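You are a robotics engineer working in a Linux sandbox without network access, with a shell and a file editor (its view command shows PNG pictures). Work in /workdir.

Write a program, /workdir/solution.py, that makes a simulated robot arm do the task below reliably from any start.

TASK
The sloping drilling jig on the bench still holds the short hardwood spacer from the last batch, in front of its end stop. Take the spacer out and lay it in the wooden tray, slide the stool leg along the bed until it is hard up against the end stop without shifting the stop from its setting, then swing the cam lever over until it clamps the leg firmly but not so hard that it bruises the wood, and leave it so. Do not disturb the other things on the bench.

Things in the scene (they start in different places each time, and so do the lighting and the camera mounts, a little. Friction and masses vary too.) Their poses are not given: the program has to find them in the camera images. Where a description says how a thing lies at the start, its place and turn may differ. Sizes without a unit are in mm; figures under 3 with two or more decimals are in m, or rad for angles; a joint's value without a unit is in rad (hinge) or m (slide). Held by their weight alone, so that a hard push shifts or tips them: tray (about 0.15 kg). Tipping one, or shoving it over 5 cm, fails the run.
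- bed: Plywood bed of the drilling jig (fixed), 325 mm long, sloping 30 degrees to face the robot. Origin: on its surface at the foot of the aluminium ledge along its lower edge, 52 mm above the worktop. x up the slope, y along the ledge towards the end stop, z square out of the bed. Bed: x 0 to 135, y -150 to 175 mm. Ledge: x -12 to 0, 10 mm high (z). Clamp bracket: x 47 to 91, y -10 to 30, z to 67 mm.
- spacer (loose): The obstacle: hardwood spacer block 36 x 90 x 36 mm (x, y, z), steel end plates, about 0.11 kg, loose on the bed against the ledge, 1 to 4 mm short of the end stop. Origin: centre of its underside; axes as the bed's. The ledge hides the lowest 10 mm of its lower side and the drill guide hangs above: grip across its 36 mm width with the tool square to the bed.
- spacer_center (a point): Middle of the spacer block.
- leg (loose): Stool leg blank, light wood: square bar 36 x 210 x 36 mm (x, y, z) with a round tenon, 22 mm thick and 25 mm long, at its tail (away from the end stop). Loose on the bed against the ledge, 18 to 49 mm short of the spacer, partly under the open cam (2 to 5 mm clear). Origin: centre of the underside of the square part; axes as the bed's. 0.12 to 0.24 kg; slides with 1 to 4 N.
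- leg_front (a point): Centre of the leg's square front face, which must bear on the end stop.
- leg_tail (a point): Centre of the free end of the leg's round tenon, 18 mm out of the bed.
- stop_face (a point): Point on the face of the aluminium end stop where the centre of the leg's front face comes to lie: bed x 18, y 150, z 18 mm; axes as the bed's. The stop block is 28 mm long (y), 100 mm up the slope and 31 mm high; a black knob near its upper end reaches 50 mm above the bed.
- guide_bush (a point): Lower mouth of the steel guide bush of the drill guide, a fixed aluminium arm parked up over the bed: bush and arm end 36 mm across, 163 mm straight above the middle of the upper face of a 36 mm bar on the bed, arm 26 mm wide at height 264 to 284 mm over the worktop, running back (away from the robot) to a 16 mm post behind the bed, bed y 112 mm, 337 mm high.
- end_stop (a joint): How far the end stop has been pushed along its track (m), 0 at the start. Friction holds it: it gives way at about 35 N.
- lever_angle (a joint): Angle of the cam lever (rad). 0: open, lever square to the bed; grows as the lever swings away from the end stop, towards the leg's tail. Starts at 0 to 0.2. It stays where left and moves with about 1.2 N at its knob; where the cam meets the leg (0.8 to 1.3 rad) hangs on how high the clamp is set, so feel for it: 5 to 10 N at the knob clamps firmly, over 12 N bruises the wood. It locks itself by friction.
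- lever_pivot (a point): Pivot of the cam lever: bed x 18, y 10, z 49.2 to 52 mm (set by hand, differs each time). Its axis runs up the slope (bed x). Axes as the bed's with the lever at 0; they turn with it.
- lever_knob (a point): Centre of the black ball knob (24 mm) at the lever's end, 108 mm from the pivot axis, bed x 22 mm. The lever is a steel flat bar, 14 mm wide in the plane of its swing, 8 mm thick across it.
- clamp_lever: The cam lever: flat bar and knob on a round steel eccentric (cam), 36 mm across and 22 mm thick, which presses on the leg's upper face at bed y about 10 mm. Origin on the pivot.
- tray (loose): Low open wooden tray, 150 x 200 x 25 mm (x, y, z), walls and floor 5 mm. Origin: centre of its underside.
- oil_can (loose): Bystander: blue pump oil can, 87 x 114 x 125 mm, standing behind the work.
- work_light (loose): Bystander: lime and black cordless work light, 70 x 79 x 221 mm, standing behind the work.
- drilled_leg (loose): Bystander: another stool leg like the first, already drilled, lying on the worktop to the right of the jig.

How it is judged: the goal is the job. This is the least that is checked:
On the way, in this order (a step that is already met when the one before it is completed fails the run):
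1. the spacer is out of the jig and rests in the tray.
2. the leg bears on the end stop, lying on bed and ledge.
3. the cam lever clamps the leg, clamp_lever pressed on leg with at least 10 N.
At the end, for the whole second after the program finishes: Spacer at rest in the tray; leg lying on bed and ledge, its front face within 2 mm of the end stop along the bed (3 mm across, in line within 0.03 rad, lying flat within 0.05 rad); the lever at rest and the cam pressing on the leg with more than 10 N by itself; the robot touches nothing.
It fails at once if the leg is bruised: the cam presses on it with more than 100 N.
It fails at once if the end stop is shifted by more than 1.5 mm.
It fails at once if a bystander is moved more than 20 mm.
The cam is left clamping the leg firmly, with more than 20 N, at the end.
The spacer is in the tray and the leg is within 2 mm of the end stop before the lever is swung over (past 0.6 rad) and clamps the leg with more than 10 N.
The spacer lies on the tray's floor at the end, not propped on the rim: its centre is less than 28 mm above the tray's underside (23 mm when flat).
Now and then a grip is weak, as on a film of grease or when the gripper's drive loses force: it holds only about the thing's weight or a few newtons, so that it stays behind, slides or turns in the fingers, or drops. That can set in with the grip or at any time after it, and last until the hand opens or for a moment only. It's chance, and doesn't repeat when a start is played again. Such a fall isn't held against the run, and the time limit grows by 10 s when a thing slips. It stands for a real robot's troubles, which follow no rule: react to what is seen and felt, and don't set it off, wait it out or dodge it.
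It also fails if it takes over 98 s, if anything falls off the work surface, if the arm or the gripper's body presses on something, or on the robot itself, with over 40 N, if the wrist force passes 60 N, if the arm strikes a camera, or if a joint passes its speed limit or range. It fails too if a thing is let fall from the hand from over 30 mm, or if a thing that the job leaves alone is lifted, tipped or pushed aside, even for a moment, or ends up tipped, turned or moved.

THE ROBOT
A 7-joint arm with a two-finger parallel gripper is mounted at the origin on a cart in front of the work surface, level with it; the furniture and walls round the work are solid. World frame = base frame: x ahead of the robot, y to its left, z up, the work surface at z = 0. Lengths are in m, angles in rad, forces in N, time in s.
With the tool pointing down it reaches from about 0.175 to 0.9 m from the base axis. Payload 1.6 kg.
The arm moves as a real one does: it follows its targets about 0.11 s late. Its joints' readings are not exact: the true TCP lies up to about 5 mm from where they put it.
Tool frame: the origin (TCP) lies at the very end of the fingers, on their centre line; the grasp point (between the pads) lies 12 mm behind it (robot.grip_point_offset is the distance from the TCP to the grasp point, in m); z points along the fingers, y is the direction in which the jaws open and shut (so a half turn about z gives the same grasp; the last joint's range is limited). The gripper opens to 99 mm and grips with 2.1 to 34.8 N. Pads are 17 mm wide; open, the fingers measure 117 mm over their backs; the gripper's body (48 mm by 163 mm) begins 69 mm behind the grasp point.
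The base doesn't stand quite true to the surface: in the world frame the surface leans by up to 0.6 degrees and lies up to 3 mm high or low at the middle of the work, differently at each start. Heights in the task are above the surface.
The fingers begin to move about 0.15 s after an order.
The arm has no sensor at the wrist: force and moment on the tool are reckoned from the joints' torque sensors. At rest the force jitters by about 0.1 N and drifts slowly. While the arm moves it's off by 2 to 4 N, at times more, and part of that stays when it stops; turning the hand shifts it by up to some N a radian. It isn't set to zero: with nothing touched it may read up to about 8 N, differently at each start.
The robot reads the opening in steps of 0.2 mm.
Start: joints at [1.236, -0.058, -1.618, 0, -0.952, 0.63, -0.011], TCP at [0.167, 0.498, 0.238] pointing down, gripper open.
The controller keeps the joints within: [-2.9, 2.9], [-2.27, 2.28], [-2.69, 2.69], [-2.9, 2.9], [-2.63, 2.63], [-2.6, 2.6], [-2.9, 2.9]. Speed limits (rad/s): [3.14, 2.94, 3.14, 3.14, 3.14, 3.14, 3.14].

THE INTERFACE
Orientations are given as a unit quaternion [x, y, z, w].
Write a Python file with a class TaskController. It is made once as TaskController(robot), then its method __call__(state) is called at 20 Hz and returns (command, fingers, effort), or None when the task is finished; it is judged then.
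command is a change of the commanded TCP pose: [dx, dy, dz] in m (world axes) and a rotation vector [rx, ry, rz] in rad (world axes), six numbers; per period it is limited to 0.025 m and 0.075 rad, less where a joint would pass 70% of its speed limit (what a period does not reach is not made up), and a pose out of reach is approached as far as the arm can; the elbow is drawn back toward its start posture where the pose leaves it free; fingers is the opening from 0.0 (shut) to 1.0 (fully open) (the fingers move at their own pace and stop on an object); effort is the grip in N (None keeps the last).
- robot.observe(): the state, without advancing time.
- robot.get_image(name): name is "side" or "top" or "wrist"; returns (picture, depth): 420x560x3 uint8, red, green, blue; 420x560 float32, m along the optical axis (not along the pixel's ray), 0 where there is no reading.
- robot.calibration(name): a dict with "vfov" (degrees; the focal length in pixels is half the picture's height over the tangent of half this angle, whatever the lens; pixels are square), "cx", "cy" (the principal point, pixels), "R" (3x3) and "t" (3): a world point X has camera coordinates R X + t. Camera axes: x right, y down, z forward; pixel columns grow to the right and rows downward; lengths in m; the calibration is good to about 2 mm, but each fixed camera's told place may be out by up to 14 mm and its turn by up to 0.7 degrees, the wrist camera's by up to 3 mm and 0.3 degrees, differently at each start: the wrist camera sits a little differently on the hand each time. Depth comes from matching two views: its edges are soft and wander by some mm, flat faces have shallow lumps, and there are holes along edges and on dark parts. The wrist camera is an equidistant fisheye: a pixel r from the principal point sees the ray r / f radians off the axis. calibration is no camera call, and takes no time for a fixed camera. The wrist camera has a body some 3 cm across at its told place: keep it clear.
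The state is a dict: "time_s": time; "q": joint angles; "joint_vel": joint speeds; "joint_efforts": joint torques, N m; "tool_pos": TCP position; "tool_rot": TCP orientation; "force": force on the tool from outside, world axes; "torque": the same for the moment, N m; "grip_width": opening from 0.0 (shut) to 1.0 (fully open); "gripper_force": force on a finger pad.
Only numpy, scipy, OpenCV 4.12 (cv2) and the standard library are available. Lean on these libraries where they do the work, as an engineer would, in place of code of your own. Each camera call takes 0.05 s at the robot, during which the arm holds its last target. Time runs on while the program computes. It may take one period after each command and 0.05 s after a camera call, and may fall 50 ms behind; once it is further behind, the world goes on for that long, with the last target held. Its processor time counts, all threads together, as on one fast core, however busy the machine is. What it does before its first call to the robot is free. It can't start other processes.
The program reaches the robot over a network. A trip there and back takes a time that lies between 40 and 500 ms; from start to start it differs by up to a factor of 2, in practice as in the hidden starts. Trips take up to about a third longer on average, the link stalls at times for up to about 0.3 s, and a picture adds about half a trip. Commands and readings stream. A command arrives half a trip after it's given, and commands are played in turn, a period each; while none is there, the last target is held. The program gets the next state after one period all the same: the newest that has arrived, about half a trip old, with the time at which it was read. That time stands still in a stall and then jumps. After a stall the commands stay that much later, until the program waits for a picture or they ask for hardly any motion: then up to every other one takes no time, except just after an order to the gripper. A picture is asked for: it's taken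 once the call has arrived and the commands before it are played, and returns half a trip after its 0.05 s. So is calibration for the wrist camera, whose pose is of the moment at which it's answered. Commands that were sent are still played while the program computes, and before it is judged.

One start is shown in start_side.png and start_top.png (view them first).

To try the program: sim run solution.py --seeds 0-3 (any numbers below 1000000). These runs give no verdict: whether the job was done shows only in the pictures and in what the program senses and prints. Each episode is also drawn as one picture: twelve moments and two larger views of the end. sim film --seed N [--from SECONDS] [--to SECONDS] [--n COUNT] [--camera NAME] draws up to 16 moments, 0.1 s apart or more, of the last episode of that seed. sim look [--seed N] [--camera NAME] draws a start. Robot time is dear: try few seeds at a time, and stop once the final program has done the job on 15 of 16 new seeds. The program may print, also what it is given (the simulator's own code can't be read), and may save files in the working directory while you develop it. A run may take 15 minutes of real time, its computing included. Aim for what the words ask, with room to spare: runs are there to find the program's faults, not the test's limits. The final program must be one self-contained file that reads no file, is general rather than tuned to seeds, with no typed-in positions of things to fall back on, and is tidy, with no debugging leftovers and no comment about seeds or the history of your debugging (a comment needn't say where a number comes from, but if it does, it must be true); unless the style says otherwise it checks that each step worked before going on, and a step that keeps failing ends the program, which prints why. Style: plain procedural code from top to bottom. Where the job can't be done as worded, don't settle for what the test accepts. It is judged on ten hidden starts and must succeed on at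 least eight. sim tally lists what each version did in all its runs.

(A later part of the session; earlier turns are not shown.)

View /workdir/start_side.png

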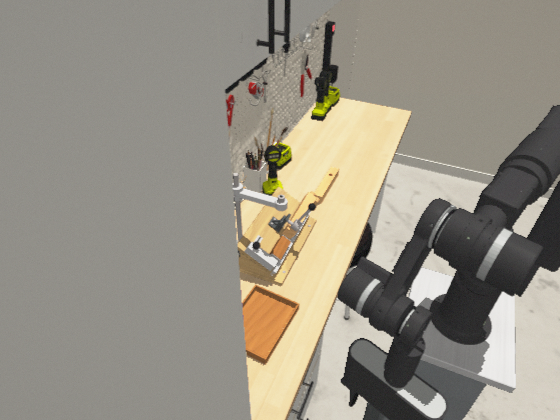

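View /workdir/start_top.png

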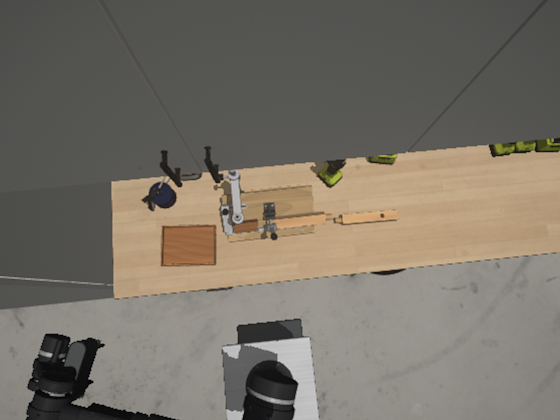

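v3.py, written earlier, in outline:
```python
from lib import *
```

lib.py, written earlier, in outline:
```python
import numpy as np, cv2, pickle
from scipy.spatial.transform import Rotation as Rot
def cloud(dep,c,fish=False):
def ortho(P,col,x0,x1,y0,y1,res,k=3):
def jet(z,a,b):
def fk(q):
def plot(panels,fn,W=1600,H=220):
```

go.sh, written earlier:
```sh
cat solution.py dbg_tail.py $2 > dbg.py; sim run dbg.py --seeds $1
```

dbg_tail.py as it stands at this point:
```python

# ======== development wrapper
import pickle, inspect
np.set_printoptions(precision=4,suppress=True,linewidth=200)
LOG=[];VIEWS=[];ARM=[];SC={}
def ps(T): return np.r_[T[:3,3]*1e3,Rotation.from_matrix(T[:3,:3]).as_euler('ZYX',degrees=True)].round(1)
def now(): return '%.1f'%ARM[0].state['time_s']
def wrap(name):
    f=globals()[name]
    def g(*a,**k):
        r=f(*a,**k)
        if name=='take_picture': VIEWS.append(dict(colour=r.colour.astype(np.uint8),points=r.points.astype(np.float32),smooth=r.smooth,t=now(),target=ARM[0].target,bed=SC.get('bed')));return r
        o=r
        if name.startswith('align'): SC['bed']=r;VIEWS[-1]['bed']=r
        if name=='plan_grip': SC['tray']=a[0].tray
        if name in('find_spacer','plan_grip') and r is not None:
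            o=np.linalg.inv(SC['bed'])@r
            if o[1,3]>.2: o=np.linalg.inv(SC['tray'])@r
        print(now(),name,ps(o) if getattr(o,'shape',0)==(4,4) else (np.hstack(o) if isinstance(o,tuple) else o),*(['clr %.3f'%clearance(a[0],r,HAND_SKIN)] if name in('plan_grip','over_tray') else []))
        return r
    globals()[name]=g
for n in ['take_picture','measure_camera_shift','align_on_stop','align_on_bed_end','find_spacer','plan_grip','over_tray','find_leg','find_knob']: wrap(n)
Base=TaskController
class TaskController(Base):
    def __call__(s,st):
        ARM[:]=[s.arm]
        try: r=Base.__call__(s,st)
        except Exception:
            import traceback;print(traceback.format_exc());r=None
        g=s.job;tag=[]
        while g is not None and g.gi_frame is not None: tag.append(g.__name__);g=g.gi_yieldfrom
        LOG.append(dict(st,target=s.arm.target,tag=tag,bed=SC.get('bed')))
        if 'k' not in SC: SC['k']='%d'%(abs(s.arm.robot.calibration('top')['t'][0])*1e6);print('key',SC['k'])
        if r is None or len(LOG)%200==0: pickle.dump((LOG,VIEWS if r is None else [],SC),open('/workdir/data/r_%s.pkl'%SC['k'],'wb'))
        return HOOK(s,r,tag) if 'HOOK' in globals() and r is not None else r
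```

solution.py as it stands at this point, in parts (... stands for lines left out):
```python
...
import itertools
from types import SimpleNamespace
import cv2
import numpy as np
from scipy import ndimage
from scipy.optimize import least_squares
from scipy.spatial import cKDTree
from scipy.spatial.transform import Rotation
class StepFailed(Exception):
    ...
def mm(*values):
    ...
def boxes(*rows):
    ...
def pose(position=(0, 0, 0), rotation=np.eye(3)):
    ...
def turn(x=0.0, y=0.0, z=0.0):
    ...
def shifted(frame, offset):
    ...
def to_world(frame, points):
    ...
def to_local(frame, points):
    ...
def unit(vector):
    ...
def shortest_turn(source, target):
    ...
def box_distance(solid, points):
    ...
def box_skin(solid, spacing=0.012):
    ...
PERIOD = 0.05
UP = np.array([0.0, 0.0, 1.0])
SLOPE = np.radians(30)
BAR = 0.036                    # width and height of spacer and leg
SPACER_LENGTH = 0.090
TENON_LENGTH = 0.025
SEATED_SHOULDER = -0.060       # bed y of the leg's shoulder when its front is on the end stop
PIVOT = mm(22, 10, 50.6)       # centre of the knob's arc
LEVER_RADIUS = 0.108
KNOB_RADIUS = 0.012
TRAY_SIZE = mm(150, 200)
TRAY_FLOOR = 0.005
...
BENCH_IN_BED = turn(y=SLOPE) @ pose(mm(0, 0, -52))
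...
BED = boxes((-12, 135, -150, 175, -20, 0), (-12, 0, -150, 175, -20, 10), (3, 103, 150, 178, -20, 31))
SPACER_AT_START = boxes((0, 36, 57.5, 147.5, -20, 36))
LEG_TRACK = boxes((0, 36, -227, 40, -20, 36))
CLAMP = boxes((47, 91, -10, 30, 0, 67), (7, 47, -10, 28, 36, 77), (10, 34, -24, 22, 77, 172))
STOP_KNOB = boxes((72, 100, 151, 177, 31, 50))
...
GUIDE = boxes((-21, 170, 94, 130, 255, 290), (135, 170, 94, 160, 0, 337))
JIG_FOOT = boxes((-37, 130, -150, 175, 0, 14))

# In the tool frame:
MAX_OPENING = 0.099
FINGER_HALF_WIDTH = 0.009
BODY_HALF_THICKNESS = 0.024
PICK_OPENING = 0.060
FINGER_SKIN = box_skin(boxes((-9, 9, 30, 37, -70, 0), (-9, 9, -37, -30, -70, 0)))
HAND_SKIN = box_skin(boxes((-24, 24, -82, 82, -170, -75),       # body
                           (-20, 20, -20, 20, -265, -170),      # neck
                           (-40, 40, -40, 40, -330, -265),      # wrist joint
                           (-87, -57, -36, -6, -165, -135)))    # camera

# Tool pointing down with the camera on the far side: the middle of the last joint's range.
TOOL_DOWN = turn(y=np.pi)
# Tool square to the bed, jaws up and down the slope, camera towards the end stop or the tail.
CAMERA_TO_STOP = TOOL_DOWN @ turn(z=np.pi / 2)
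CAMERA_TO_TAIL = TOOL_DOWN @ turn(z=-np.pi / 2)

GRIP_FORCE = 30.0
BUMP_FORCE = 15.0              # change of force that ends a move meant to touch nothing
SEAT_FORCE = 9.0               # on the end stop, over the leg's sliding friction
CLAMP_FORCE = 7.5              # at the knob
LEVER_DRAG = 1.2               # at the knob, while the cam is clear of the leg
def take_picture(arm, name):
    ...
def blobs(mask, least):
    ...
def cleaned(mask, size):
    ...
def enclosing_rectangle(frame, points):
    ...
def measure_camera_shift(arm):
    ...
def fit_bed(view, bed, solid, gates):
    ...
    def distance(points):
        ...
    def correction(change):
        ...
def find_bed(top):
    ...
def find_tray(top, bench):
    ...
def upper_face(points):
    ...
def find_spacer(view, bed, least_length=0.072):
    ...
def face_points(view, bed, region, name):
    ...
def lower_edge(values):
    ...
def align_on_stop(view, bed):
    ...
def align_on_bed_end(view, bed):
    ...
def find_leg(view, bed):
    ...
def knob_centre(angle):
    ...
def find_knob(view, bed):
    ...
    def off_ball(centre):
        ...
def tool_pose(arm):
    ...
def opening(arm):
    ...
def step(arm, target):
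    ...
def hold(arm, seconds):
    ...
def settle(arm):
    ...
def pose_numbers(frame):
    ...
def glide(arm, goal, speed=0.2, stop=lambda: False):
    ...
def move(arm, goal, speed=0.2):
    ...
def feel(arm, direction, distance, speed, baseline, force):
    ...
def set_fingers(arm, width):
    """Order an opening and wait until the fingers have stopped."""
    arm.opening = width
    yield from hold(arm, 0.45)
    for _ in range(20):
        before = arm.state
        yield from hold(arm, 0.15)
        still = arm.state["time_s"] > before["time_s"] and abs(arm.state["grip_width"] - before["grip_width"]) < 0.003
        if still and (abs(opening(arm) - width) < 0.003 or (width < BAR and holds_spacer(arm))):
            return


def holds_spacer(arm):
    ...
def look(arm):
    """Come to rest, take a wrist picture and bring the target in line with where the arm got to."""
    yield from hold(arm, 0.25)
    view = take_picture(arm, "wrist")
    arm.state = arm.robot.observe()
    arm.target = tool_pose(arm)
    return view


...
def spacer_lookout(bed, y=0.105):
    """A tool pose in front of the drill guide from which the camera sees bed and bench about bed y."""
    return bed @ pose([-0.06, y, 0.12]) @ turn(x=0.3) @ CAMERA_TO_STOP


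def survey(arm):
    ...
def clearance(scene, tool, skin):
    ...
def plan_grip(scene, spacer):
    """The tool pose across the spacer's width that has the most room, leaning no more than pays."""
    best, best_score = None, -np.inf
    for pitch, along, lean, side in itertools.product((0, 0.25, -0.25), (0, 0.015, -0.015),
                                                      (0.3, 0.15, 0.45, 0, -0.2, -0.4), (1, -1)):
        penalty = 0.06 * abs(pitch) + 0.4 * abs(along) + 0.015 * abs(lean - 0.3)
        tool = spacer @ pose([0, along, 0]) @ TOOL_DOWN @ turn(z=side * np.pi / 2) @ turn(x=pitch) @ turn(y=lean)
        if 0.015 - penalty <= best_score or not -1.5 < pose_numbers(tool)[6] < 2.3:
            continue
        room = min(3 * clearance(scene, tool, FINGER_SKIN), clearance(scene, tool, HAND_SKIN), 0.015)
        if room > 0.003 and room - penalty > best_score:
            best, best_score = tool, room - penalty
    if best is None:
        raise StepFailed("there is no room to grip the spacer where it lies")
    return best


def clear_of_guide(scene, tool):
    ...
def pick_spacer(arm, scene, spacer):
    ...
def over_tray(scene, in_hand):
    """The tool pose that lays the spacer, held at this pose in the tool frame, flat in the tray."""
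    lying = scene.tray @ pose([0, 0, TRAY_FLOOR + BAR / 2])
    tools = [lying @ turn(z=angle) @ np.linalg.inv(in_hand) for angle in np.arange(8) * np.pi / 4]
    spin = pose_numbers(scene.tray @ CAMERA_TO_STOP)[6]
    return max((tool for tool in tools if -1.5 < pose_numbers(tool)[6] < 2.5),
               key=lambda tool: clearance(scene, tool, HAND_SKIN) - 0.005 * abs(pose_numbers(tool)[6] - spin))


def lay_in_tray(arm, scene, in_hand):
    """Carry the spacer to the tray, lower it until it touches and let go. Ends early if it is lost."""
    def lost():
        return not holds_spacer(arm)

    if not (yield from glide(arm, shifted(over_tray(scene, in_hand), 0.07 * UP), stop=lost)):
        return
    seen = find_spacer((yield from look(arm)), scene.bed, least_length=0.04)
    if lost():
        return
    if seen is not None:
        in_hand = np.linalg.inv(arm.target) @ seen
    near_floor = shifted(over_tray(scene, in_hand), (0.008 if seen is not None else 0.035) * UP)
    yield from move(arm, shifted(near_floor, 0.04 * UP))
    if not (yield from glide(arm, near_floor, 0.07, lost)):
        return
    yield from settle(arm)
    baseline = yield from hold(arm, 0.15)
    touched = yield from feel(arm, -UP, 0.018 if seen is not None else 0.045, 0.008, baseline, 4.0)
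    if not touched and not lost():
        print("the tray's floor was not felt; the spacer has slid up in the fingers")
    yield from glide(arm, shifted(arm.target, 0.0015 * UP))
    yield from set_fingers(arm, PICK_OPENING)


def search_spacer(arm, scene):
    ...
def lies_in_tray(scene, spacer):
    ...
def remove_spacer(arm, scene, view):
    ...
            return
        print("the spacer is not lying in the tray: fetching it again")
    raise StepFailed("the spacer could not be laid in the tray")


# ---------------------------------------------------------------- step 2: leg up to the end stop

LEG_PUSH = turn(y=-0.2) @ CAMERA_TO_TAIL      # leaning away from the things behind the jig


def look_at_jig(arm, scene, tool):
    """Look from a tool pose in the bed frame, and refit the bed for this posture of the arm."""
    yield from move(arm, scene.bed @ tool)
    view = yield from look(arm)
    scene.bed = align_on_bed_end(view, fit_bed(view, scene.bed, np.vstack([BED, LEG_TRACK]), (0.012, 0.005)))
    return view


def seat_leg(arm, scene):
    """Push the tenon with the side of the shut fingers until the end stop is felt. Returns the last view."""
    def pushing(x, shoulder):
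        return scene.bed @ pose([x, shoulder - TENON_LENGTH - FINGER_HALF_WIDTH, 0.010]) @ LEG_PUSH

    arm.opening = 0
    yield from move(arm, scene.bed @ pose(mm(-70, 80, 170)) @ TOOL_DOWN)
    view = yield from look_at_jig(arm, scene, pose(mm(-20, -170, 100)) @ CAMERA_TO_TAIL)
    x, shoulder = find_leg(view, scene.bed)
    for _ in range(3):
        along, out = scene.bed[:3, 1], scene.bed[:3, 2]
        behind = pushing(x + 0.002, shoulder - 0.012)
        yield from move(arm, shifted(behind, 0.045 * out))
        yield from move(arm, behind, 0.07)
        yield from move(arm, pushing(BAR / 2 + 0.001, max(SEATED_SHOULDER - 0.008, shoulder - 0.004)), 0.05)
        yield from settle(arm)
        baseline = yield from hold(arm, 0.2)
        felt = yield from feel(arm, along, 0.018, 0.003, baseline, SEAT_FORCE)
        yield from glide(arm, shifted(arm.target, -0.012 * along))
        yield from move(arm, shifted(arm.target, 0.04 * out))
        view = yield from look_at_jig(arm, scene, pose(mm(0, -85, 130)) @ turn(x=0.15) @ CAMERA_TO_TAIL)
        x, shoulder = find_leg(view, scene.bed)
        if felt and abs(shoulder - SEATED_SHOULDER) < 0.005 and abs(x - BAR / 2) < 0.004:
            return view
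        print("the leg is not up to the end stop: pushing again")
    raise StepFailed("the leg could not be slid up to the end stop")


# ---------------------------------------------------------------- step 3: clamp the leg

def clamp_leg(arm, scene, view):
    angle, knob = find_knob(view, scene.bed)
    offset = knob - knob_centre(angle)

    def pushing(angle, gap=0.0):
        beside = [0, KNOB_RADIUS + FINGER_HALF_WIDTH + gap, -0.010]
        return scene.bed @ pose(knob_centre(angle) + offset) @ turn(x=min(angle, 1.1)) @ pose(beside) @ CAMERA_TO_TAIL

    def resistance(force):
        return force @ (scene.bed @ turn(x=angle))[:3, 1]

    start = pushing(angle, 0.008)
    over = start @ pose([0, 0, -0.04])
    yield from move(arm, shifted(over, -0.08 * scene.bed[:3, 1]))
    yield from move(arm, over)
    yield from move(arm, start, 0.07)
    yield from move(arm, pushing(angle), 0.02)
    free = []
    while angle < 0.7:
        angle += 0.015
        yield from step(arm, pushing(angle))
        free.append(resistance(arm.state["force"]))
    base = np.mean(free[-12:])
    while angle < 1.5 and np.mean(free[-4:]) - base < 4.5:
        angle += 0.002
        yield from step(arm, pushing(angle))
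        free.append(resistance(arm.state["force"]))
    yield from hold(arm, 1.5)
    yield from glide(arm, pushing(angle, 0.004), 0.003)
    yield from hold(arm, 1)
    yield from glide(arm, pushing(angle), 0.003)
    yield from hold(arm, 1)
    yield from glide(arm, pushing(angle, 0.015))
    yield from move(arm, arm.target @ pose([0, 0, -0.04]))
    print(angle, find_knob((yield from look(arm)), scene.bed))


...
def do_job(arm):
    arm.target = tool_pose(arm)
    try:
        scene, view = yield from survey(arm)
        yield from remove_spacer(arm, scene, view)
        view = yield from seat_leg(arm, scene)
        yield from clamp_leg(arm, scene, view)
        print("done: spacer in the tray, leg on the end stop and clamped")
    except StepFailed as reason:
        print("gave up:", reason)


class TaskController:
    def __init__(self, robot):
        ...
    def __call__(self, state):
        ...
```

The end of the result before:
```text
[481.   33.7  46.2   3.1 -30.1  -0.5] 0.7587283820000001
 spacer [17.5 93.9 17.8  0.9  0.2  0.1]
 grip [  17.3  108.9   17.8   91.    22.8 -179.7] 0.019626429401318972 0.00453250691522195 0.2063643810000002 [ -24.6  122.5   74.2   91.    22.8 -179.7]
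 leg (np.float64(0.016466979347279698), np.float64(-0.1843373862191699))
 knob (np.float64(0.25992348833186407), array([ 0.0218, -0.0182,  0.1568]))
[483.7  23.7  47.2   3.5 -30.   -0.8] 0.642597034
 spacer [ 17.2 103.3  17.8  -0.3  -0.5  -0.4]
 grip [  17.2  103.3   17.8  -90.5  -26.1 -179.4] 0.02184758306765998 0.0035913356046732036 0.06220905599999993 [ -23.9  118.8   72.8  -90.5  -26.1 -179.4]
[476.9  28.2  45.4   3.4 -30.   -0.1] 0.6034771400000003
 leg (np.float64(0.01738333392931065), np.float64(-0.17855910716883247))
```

```bash
cd /workdir; cat > ed.py <<'E'
s=open('solution.py').read()
def rep(a,b):
    global s
    assert s.count(a)==1,(s.count(a),a)
    s=s.replace(a,b);open('solution.py','w').write(s)
def between(a,b,new):
    global s
    i=s.index(a);j=s.index(b,i);s=s[:i]+new+s[j:];open('solution.py','w').write(s)
E
python3 - <<'E'
from ed import *
rep("turn(y=lean)","turn(y=-lean)")
rep("STOP = TOOL_DOWN @ turn(z=np.pi / 2)","STOP = TOOL_DOWN @ turn(z=-np.pi / 2)")
rep("TAIL = TOOL_DOWN @ turn(z=-np.pi / 2)","TAIL = TOOL_DOWN @ turn(z=np.pi / 2)")
rep("not -1.5 < pose_numbers(tool)[6] < 2.3","not -2.2 < pose_numbers(tool)[6] < 1.2")
rep("-1.5 < pose_numbers(tool)[6] < 2.5","-2.5 < pose_numbers(tool)[6] < 1.2")
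rep("-0.4), (1, -1))","-0.4), (-1, 1))")
E
cat >> t1.py <<'E'
  for lean in (0.2,.25,.3,.35,.4):
    g=bed@S.pose([.018,.1025,.018])@S.turn(x=lean)@S.CAMERA_TO_STOP;print(lean,S.clearance(sc.__class__(bed=bed,clutter=sc.clutter),g,S.HAND_SKIN))
  import v3 as V
  for o,yaw in [([.475,-.06,.052],-.18),([.475,-.11,.052],.18),([.475,.07,.052],.18),([.475,.07,.052],-.18),([.62,0,.052],0)]:
    bed=S.pose(o,Rot.from_euler('ZY',[yaw,-np.pi/6]).as_matrix());q=V.Q0;print('@',o,yaw)
    P=S.pose;T=S.turn;mm=S.mm
    for nm,X in [('look',S.spacer_lookout(np.eye(4))),('out',P(mm(-24,92,60))@T(x=.3)@S.CAMERA_TO_STOP),('via',P(mm(-70,80,170))@S.TOOL_DOWN),('l2',P(mm(-20,-170,100))@S.CAMERA_TO_TAIL),('tail',P(mm(18,-230,10))@S.LEG_PUSH),('end',P(mm(18,-94,10))@S.LEG_PUSH),('l3',P(mm(0,-85,130))@T(x=.15)@S.CAMERA_TO_TAIL)]+[('lev',P(S.knob_centre(a))@T(x=min(a,1.1))@P([0,.021,-.01])@S.CAMERA_TO_TAIL) for a in (0,.4,1.1,1.4)]:
        X=bed@X;q=V.go(q,X[:3,3],X[:3,:3]);print('@  ',nm,q.round(2))
E
OMP_NUM_THREADS=1 python3 t1.py | awk 'NR<=17 || /^@/'
```

```text
[481.   33.7  46.2   3.1 -30.1  -0.5] 0.175018269
 spacer [17.5 93.9 17.8  0.9  0.2  0.1]
 grip [ 17.3 108.9  17.8 -89.2  17.3 179.7] 0.00807141403223914 0.005294383410965449 0.021602932999999935 [-24.9  98.5  75.8 -89.2  17.3 179.7]
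 leg (np.float64(0.016466979347279698), np.float64(-0.1843373862191699))
 knob (np.float64(0.25992348833186407), array([ 0.0218, -0.0182,  0.1568]))
[483.7  23.7  47.2   3.5 -30.   -0.8] 0.142122399
 spacer [ 17.2 103.3  17.8  -0.3  -0.5  -0.4]
 grip [  17.2  103.3   17.8  -90.1   16.8 -179.5] 0.009270498087056588 0.0049497494018830674 0.009334044000000041 [ -23.    93.2   74.3  -90.1   16.8 -179.5]
[476.9  28.2  45.4   3.4 -30.   -0.1] 0.14490354299999997
 leg (np.float64(0.01738333392931065), np.float64(-0.17855910716883247))
0.2 -0.0006070099362206621
0.25 0.007366852936066023
0.3 0.0074504058091948685
0.35 -0.0003375723757638553
0.4 -0.006765671234917149
46587 body -21.913672505371515 pads 47.997069513571866 -50.15210509463337 489 255 bodyend -91.05370158082009
47388 body -22.001971020284493 pads 51.590603495443425 -47.64923086554314 447 174 bodyend -90.4682999543663
@ [0.475, -0.06, 0.052] -0.18
@   look [-0.17 -1.14 -2.62  0.32 -0.96  0.2  -1.7 ]
@   out [-0.2  -0.84 -2.61  0.4  -0.59  0.31 -1.84]
@   via [ 0.51 -1.06 -2.47 -0.33 -1.23  0.1   0.7 ]
@   l2 [-0.83 -0.72 -2.41  0.35 -0.91  0.15  0.81]
@   tail [-0.92 -0.42 -2.48  0.8  -0.41  0.26  0.29]
@   end [-0.55 -0.63 -2.57  0.47 -0.64 -0.07  0.88]
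@   l3 [-0.74 -0.8  -2.38  0.43 -1.    0.21  0.89]
@   lev [ 0.05 -0.83 -2.33 -0.13 -0.99  0.14  1.83]
@   lev [-0.76 -0.73 -2.34  0.63 -1.02  0.34  0.8 ]
@   lev [-1.07  0.17 -1.97  0.87 -1.    0.82  0.2 ]
@   lev [-1.05  0.26 -1.93  0.87 -0.96  0.82  0.17]
@ [0.475, -0.11, 0.052] 0.18
@   look [-0.8  -0.98 -2.59  0.6  -0.82  0.69 -2.66]
@   out [-0.62 -0.68 -2.53  0.62 -0.57  0.64 -2.65]
@   via [-0.77 -1.23 -2.53  0.42 -1.26  0.26 -0.9 ]
@   l2 [-0.94 -0.26 -2.13  0.53 -0.71  0.39  0.24]
@   tail [-0.96  0.06 -2.07  0.88 -0.5   0.39 -0.1 ]
@   end [-0.8  -0.28 -2.38  0.87 -0.47  0.33  0.05]
@   l3 [-0.91 -0.38 -2.15  0.55 -0.84  0.47  0.31]
@   lev [-0.57 -0.79 -2.31  0.37 -1.    0.24  0.77]
@   lev [-0.89 -0.33 -2.08  0.63 -0.96  0.59  0.32]
@   lev [-0.94  0.51 -1.51  0.73 -0.99  1.06  0.13]
@   lev [-0.93  0.58 -1.47  0.73 -0.96  1.07  0.12]
@ [0.475, 0.07, 0.052] 0.18
@   look [-0.05 -1.18 -2.65  0.43 -0.95  0.31 -1.93]
@   out [-0.   -0.85 -2.61  0.48 -0.58  0.38 -2.03]
@   via [ 0.63 -1.13 -2.48 -0.22 -1.28  0.03  0.45]
@   l2 [-0.58 -0.63 -2.36  0.41 -0.86  0.19  0.67]
@   tail [-0.66 -0.31 -2.4   0.85 -0.45  0.26  0.17]
@   end [-0.34 -0.58 -2.56  0.62 -0.57  0.03  0.64]
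@   l3 [-0.51 -0.72 -2.34  0.47 -0.98  0.25  0.75]
@   lev [ 0.22 -0.84 -2.33 -0.02 -1.02  0.11  1.62]
@   lev [-0.52 -0.64 -2.29  0.65 -1.03  0.38  0.68]
@   lev [-0.75  0.25 -1.87  0.84 -1.02  0.85  0.19]
@   lev [-0.74  0.33 -1.83  0.84 -0.98  0.85  0.16]
@ [0.475, 0.07, 0.052] -0.18
@   look [ 0.56 -0.83 -2.47 -0.13 -1.01 -0.1  -0.86]
@   out [ 0.33 -0.65 -2.46  0.03 -0.78 -0.05 -1.16]
@   via [ 0.95 -0.78 -2.38 -0.49 -1.03  0.3   1.2 ]
@   l2 [-0.31 -0.94 -2.48  0.07 -1.11 -0.03  1.43]
@   tail [-0.63 -0.74 -2.63  0.5  -0.69 -0.05  0.81]
@   end [ 0.1  -0.82 -2.69 -0.33 -0.53  0.06  2.06]
@   l3 [-0.19 -0.94 -2.42  0.17 -1.13  0.02  1.49]
@   lev [ 0.56 -0.73 -2.31 -0.37 -0.89  0.3   2.38]
@   lev [-0.31 -0.88 -2.4   0.5  -1.09  0.11  1.25]
@   lev [-0.92 -0.07 -2.24  0.96 -1.03  0.68  0.25]
@   lev [-0.9   0.03 -2.2   0.96 -0.97  0.69  0.21]
@ [0.62, 0, 0.052] 0
@   look [-0.05 -0.51 -2.36  0.45 -0.56  0.28 -1.93]
@   out [-0.08 -0.24 -2.24  0.53 -0.47  0.25 -2.05]
@   via [ 0.27 -0.61 -2.27 -0.16 -0.88  0.09  0.33]
@   l2 [-0.47 -0.25 -2.11  0.31 -0.66  0.16  0.94]
@   tail [-0.58  0.02 -2.11  0.81 -0.38  0.14  0.37]
@   end [-0.29 -0.11 -2.21  0.54 -0.42 -0.04  0.84]
@   l3 [-0.41 -0.31 -2.1   0.42 -0.72  0.24  0.95]
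@   lev [ 0.07 -0.37 -2.07 -0.04 -0.76  0.16  1.66]
@   lev [-0.42 -0.26 -2.05  0.65 -0.75  0.38  0.82]
@   lev [-0.73  0.45 -1.64  0.98 -0.88  0.87  0.33]
@   lev [-0.72  0.53 -1.59  0.98 -0.85  0.88  0.31]
```

```bash
cd /workdir; python3 - <<'E'
from ed import *
rep("pose([-0.06, y, 0.12]) @ turn(x=0.3)","pose([-0.07, y, 0.12]) @ turn(y=0.25) @ turn(x=0.3)")
rep("(0.3, 0.15, 0.45, 0, -0.2, -0.4)","(PICK_LEAN, 0.15, 0.45, 0, -0.2, -0.4)")
rep("abs(lean - 0.3)","abs(lean - PICK_LEAN)")
rep("PICK_OPENING = 0.060\n","PICK_OPENING = 0.060\nPICK_LEAN = 0.28               # about the jaws' axis; takes the body between drill guide and lever\n")
rep("""LEG_PUSH = turn(y=-0.2) @ CAMERA_TO_TAIL      # leaning away from the things behind the jig


""","")
rep("""    def pushing(x, shoulder):
        return scene.bed @ pose([x, shoulder - TENON_LENGTH - FINGER_HALF_WIDTH, 0.010]) @ LEG_PUSH
""","""    # A far jig is close to the things behind it, and leaves the elbow room to lean the hand away from them.
    attitude = turn(y=-np.interp(scene.bed[0, 3], [0.52, 0.57], [0, 0.2])) @ CAMERA_TO_TAIL

    def pushing(x, shoulder):
        return scene.bed @ pose([x, shoulder - TENON_LENGTH - FINGER_HALF_WIDTH, 0.010]) @ attitude
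""")
E
sh go.sh 3
```

```text
seed 3: ran (31.44 s, 0.72 s of it while the program computed)
  peaks (forces smoothed over 0.04 s; joint_speed as a share of its limit): {'wrist_N': 15.6, 'joint_speed': 0.46}
  printed:
    0.0 measure_camera_shift [-0.0006 -0.     -0.    ]
    key 63904
    3.5 align_on_stop [484.9  26.5  48.4   3.4 -30.4  -0.2]
    3.5 find_spacer [ 17.6 104.   17.7  -0.7   0.3  -0.2]
    3.5 plan_grip [ 17.6 104.   17.7 -90.7  15.9 179.7] clr 0.011
    3.5 plan_grip [ 17.6 104.   17.7 -90.7  15.9 179.7] clr 0.011
    7.7 over_tray [ 447.3  383.3   18.4  -87.1   15.9 -179.6] clr 0.030
    9.7 find_spacer [ 1.4  4.  94.1 -0.3 -0.1 -0.4]
    9.7 over_tray [ 446.9  378.8   18.4  -86.9   16.3 -179.7] clr 0.030
    14.8 find_spacer [-0.5 -6.2 24.  -0.4 -0.4  0. ]
    19.3 align_on_bed_end [477.9  25.   46.4   3.3 -30.2  -0.1]
    19.3 find_leg [ 0.017  -0.1779]
    30.0 align_on_bed_end [480.2  27.1  46.5   3.  -30.4   0. ]
    30.0 find_leg [ 0.017  -0.0622]
    gave up: the lever's knob is not seen
seed 3 drawn, picture: /workdir/pics/film_26_3.png
1 run
```

```bash
cd /workdir; cat > pl.py <<'E'
from lib import *
import sys
LOG,V,SC=pickle.load(open('data/r_%s.pkl'%sys.argv[1],'rb'))
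t0,t1=(float(a) for a in sys.argv[2:4]) if len(sys.argv)>2 else (0,200)
L=[l for l in LOG if t0<=l['time_s']<=t1 and l['bed'] is not None]
g=lambda k:np.array([l[k] for l in L]);B=SC['bed'];R=B[:3,:3];t=g('time_s')
plot([('F bed',t,g('force')@R),('pos bed',t,(g('tool_pos')-B[:3,3])@R*1e3),('target-pos',t,np.clip((g('target')[:,:3,3]-g('tool_pos'))@R*1e3,-4,4)),('grip',t,np.c_[g('grip_width')*99,g('gripper_force')]),('q',t,g('q'))],'a.png',H=240)
ims=[cv2.putText(v['colour'][...,::-1].copy(),v['t'],(5,410),0,.7,(255,255,255)) for v in V[2:]]
while len(ims)%3: ims.append(ims[0]*0)
if ims: cv2.imwrite('b.png',np.vstack([np.hstack(ims[i:i+3]) for i in range(0,len(ims),3)]))
E
python3 pl.py 63904
```

View /workdir/a.png

View /workdir/b.png

View /workdir/pics/film_26_3.png

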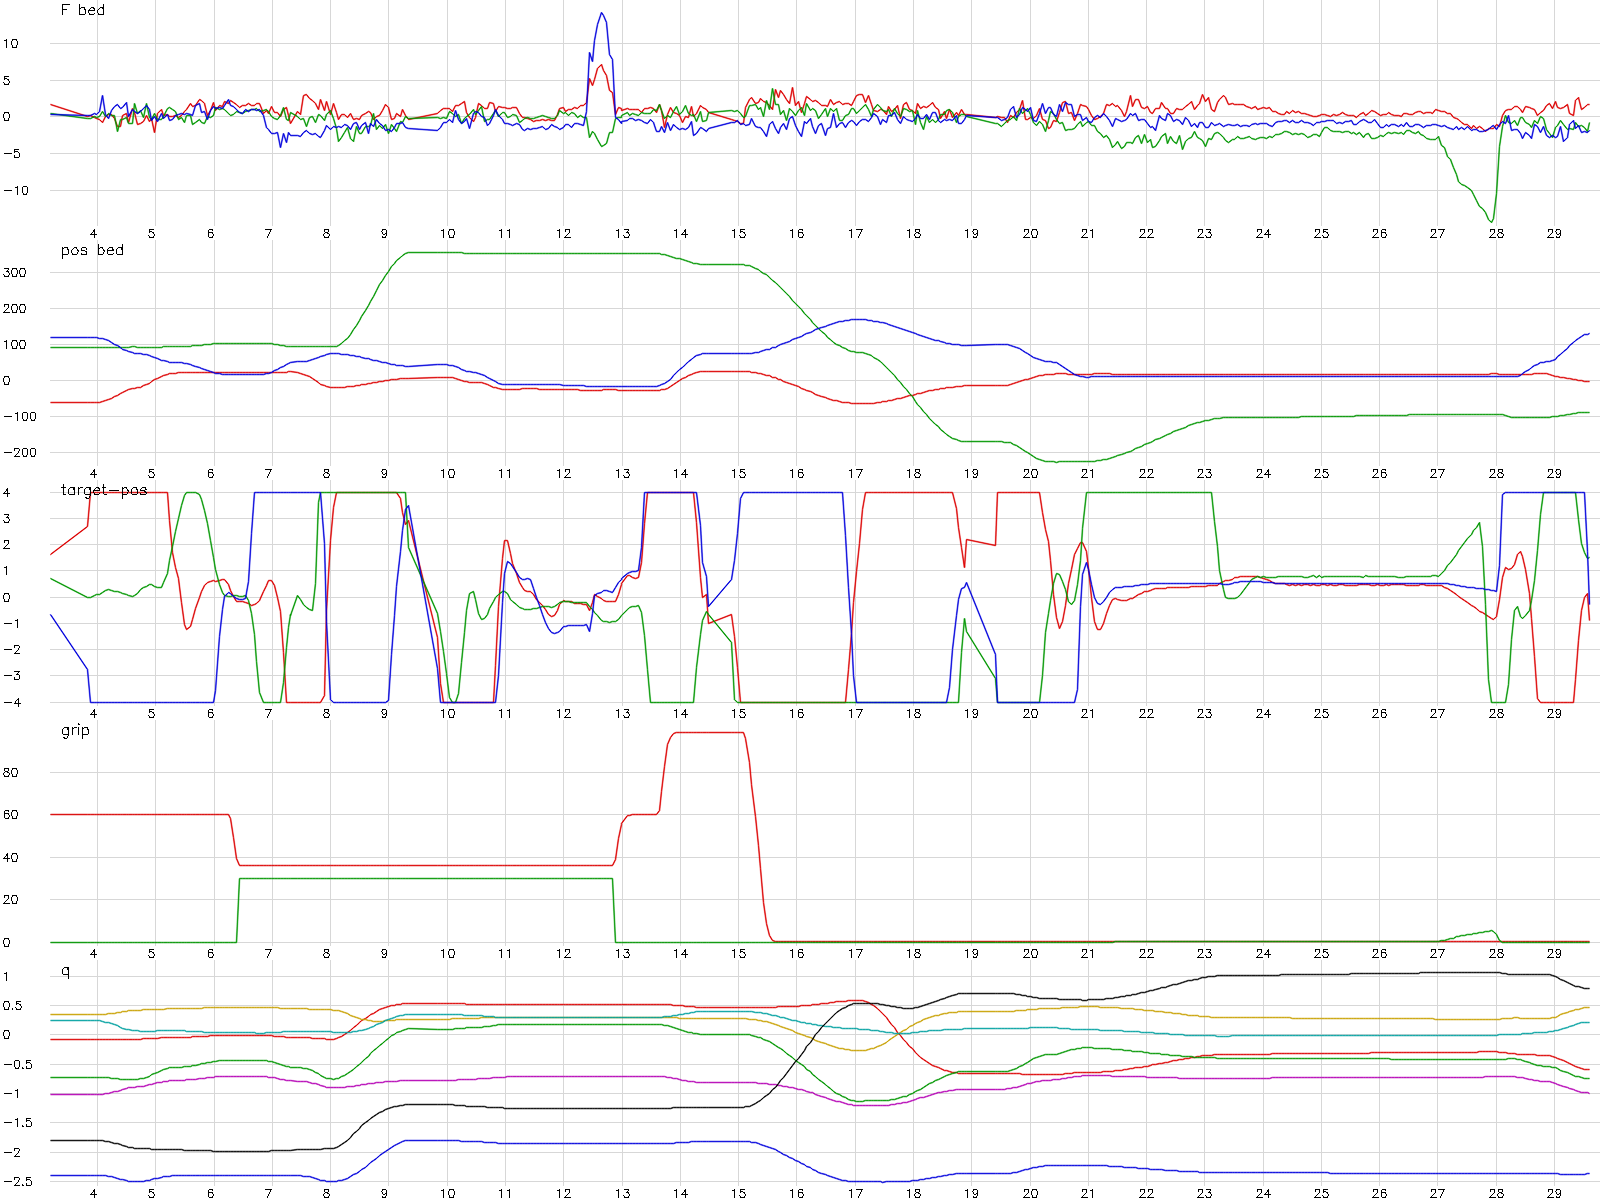

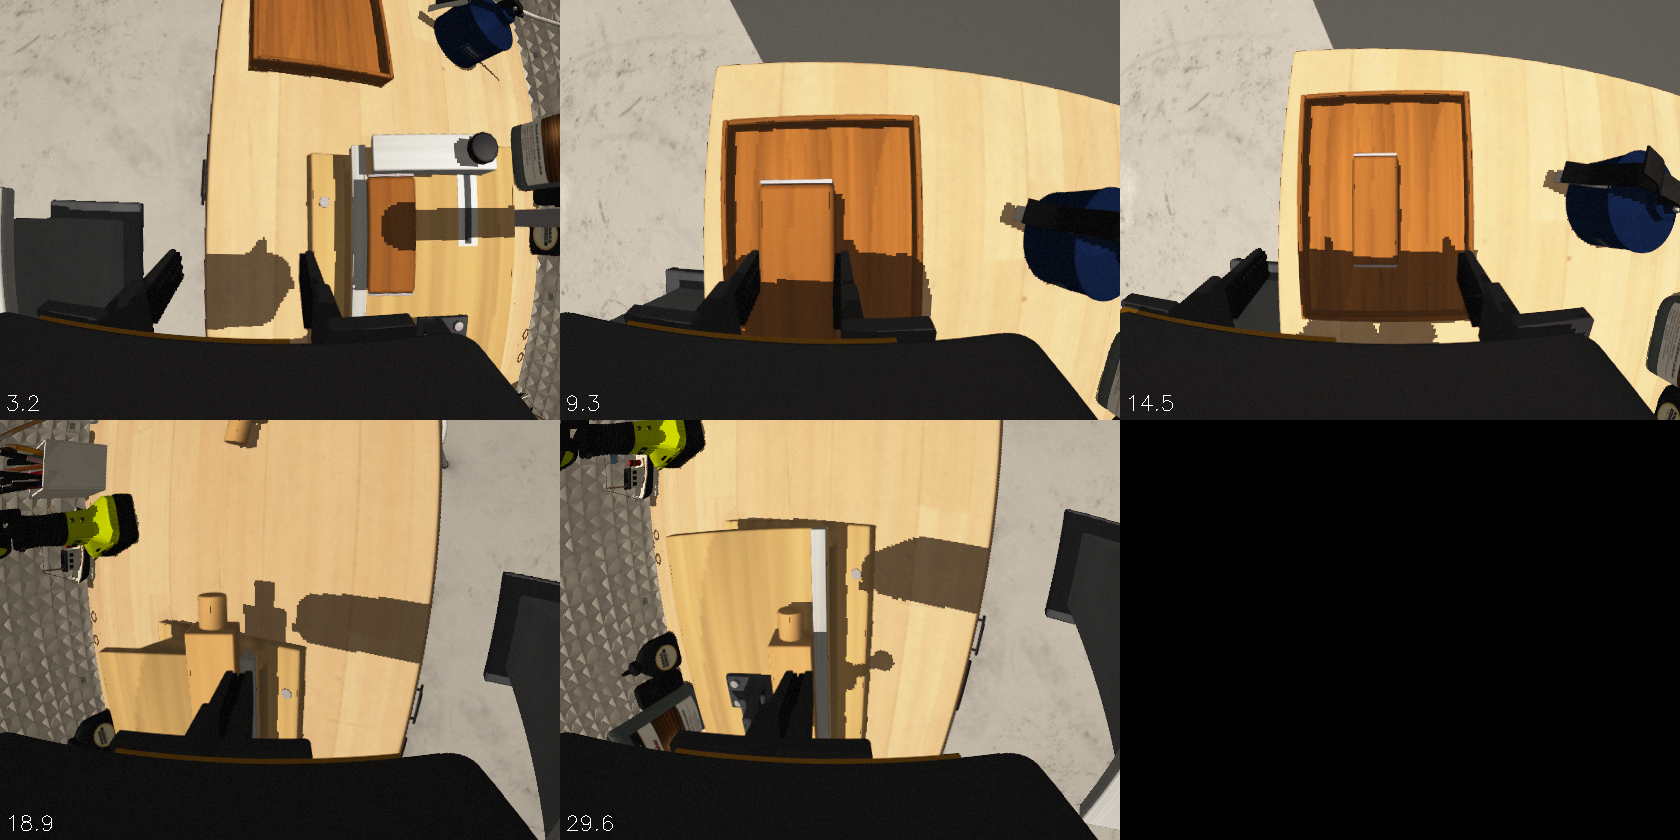

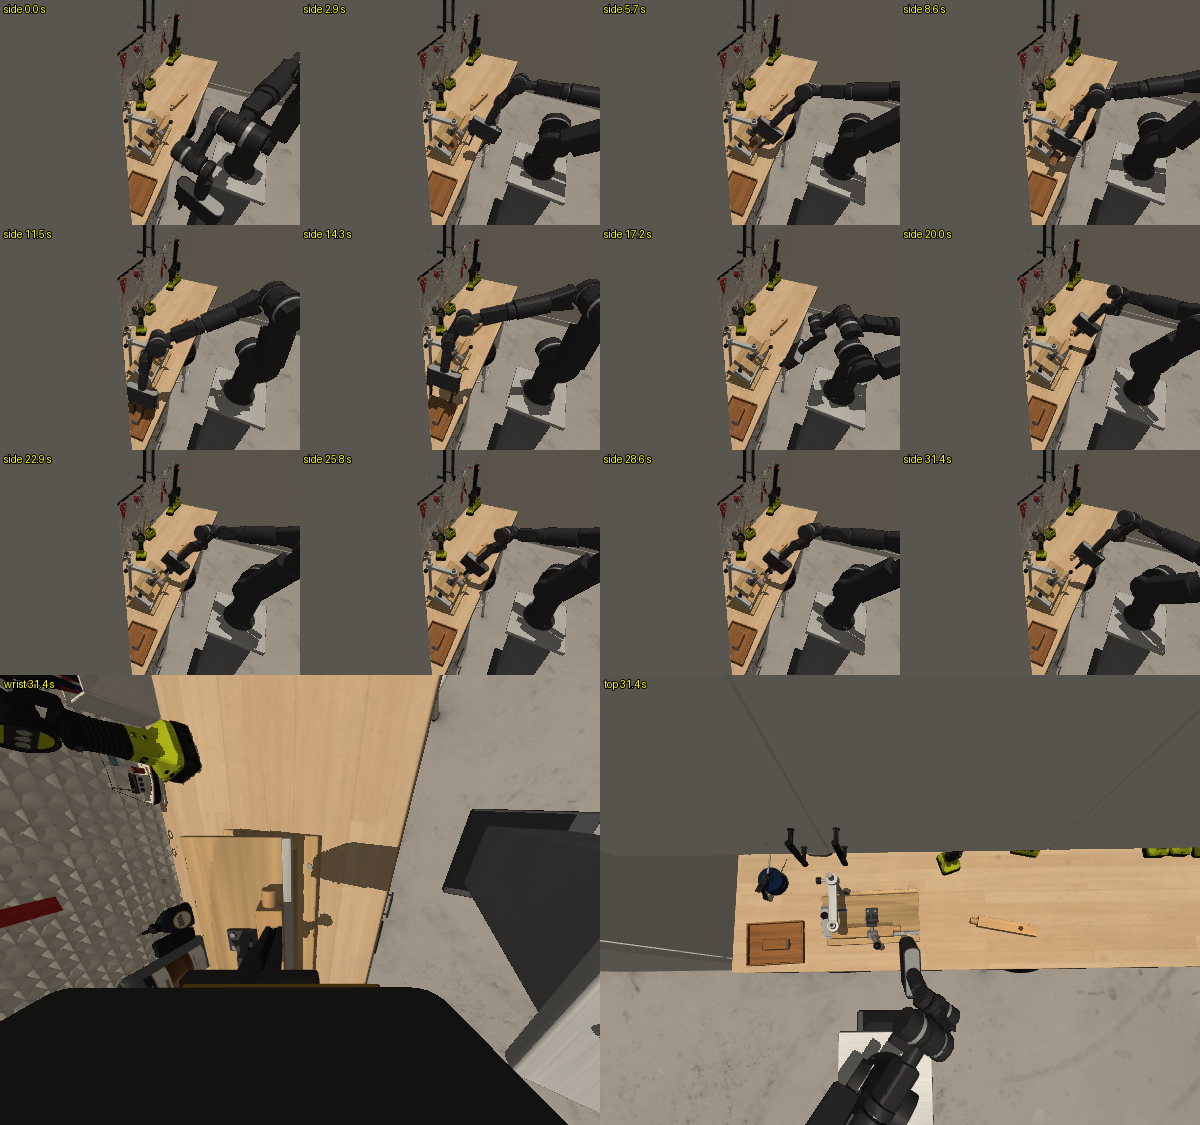

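```bash
cd /workdir; python3 - <<'E'
from ed import *
rep("""    yield from hold(arm, 0.25)
    view""","""    yield from hold(arm, 0.45)
    view""")
rep("0.045, 0.008, baseline, 4.0)","0.045, 0.004, baseline, 3.0)")
rep("pose(mm(0, -85, 130))","pose(mm(0, -70, 130))")
rep("""            return view
        print("the leg""","""            return
        print("the leg""")
rep(" until the end stop is felt. Returns the last view."," until the end stop is felt.")
rep("""        view = yield from seat_leg(arm, scene)
        yield from clamp_leg(arm, scene, view)""","""        yield from seat_leg(arm, scene)
        yield from clamp_leg(arm, scene)""")
rep("""def clamp_leg(arm, scene, view):
    angle, knob = find_knob(view, scene.bed)
""","""def clamp_leg(arm, scene):
    yield from move(arm, scene.bed @ pose(mm(15, -70, 200)) @ CAMERA_TO_TAIL)
    yield from move(arm, scene.bed @ pose(mm(22, 35, 200)) @ turn(x=0.1) @ CAMERA_TO_TAIL)
    angle, knob = find_knob((yield from look(arm)), scene.bed)
""")
rep("""    yield from move(arm, shifted(over, -0.08 * scene.bed[:3, 1]))
""","")
E
sh go.sh 3; python3 pl.py 63904 33 90
```

View /workdir/a.png

View /workdir/b.png

```text
seed 3: ran (60.33 s, 0.8 s of it while the program computed)
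  peaks (forces smoothed over 0.04 s; joint_speed as a share of its limit): {'wrist_N': 10.69, 'joint_speed': 0.46}
  printed:
    0.0 measure_camera_shift [-0.0006 -0.     -0.    ]
    key 63904
    3.7 align_on_stop [484.3  26.5  47.9   3.3 -30.3  -0.2]
    3.7 find_spacer [ 17.4 103.7  17.8  -0.8   0.7  -0.1]
    3.7 plan_grip [ 17.4 103.7  17.8 -91.   15.9 179.3] clr 0.012
    3.7 plan_grip [ 17.4 103.7  17.8 -91.   15.9 179.3] clr 0.012
    8.0 over_tray [ 447.4  383.4   17.8  -87.3   15.9 -179.6] clr 0.030
    10.2 find_spacer [ 1.   4.4 93.7  0.1 -0.6 -0.3]
    10.2 over_tray [447.2 378.5  17.5 -87.6  16.2 179.8] clr 0.030
    16.1 find_spacer [-0.3 -6.5 25.2  0.   0.1  0.1]
    20.8 align_on_bed_end [477.5  24.6  45.5   3.4 -30.2  -0.1]
    20.8 find_leg [ 0.0168 -0.1784]
    31.8 align_on_bed_end [480.8  26.5  47.1   3.1 -30.4  -0.1]
    31.8 find_leg [ 0.0174 -0.0619]
    34.2 find_knob [ 0.2143  0.0231 -0.0129  0.1559]
    58.9 find_knob [ 1.2235  0.0232 -0.0923  0.0876]
    1.2552777588042277 (np.float64(1.2234597185807448), array([ 0.0232, -0.0923,  0.0876]))
    done: spacer in the tray, leg on the end stop and clamped
seed 3 drawn, picture: /workdir/pics/film_27_3.png
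1 run
```

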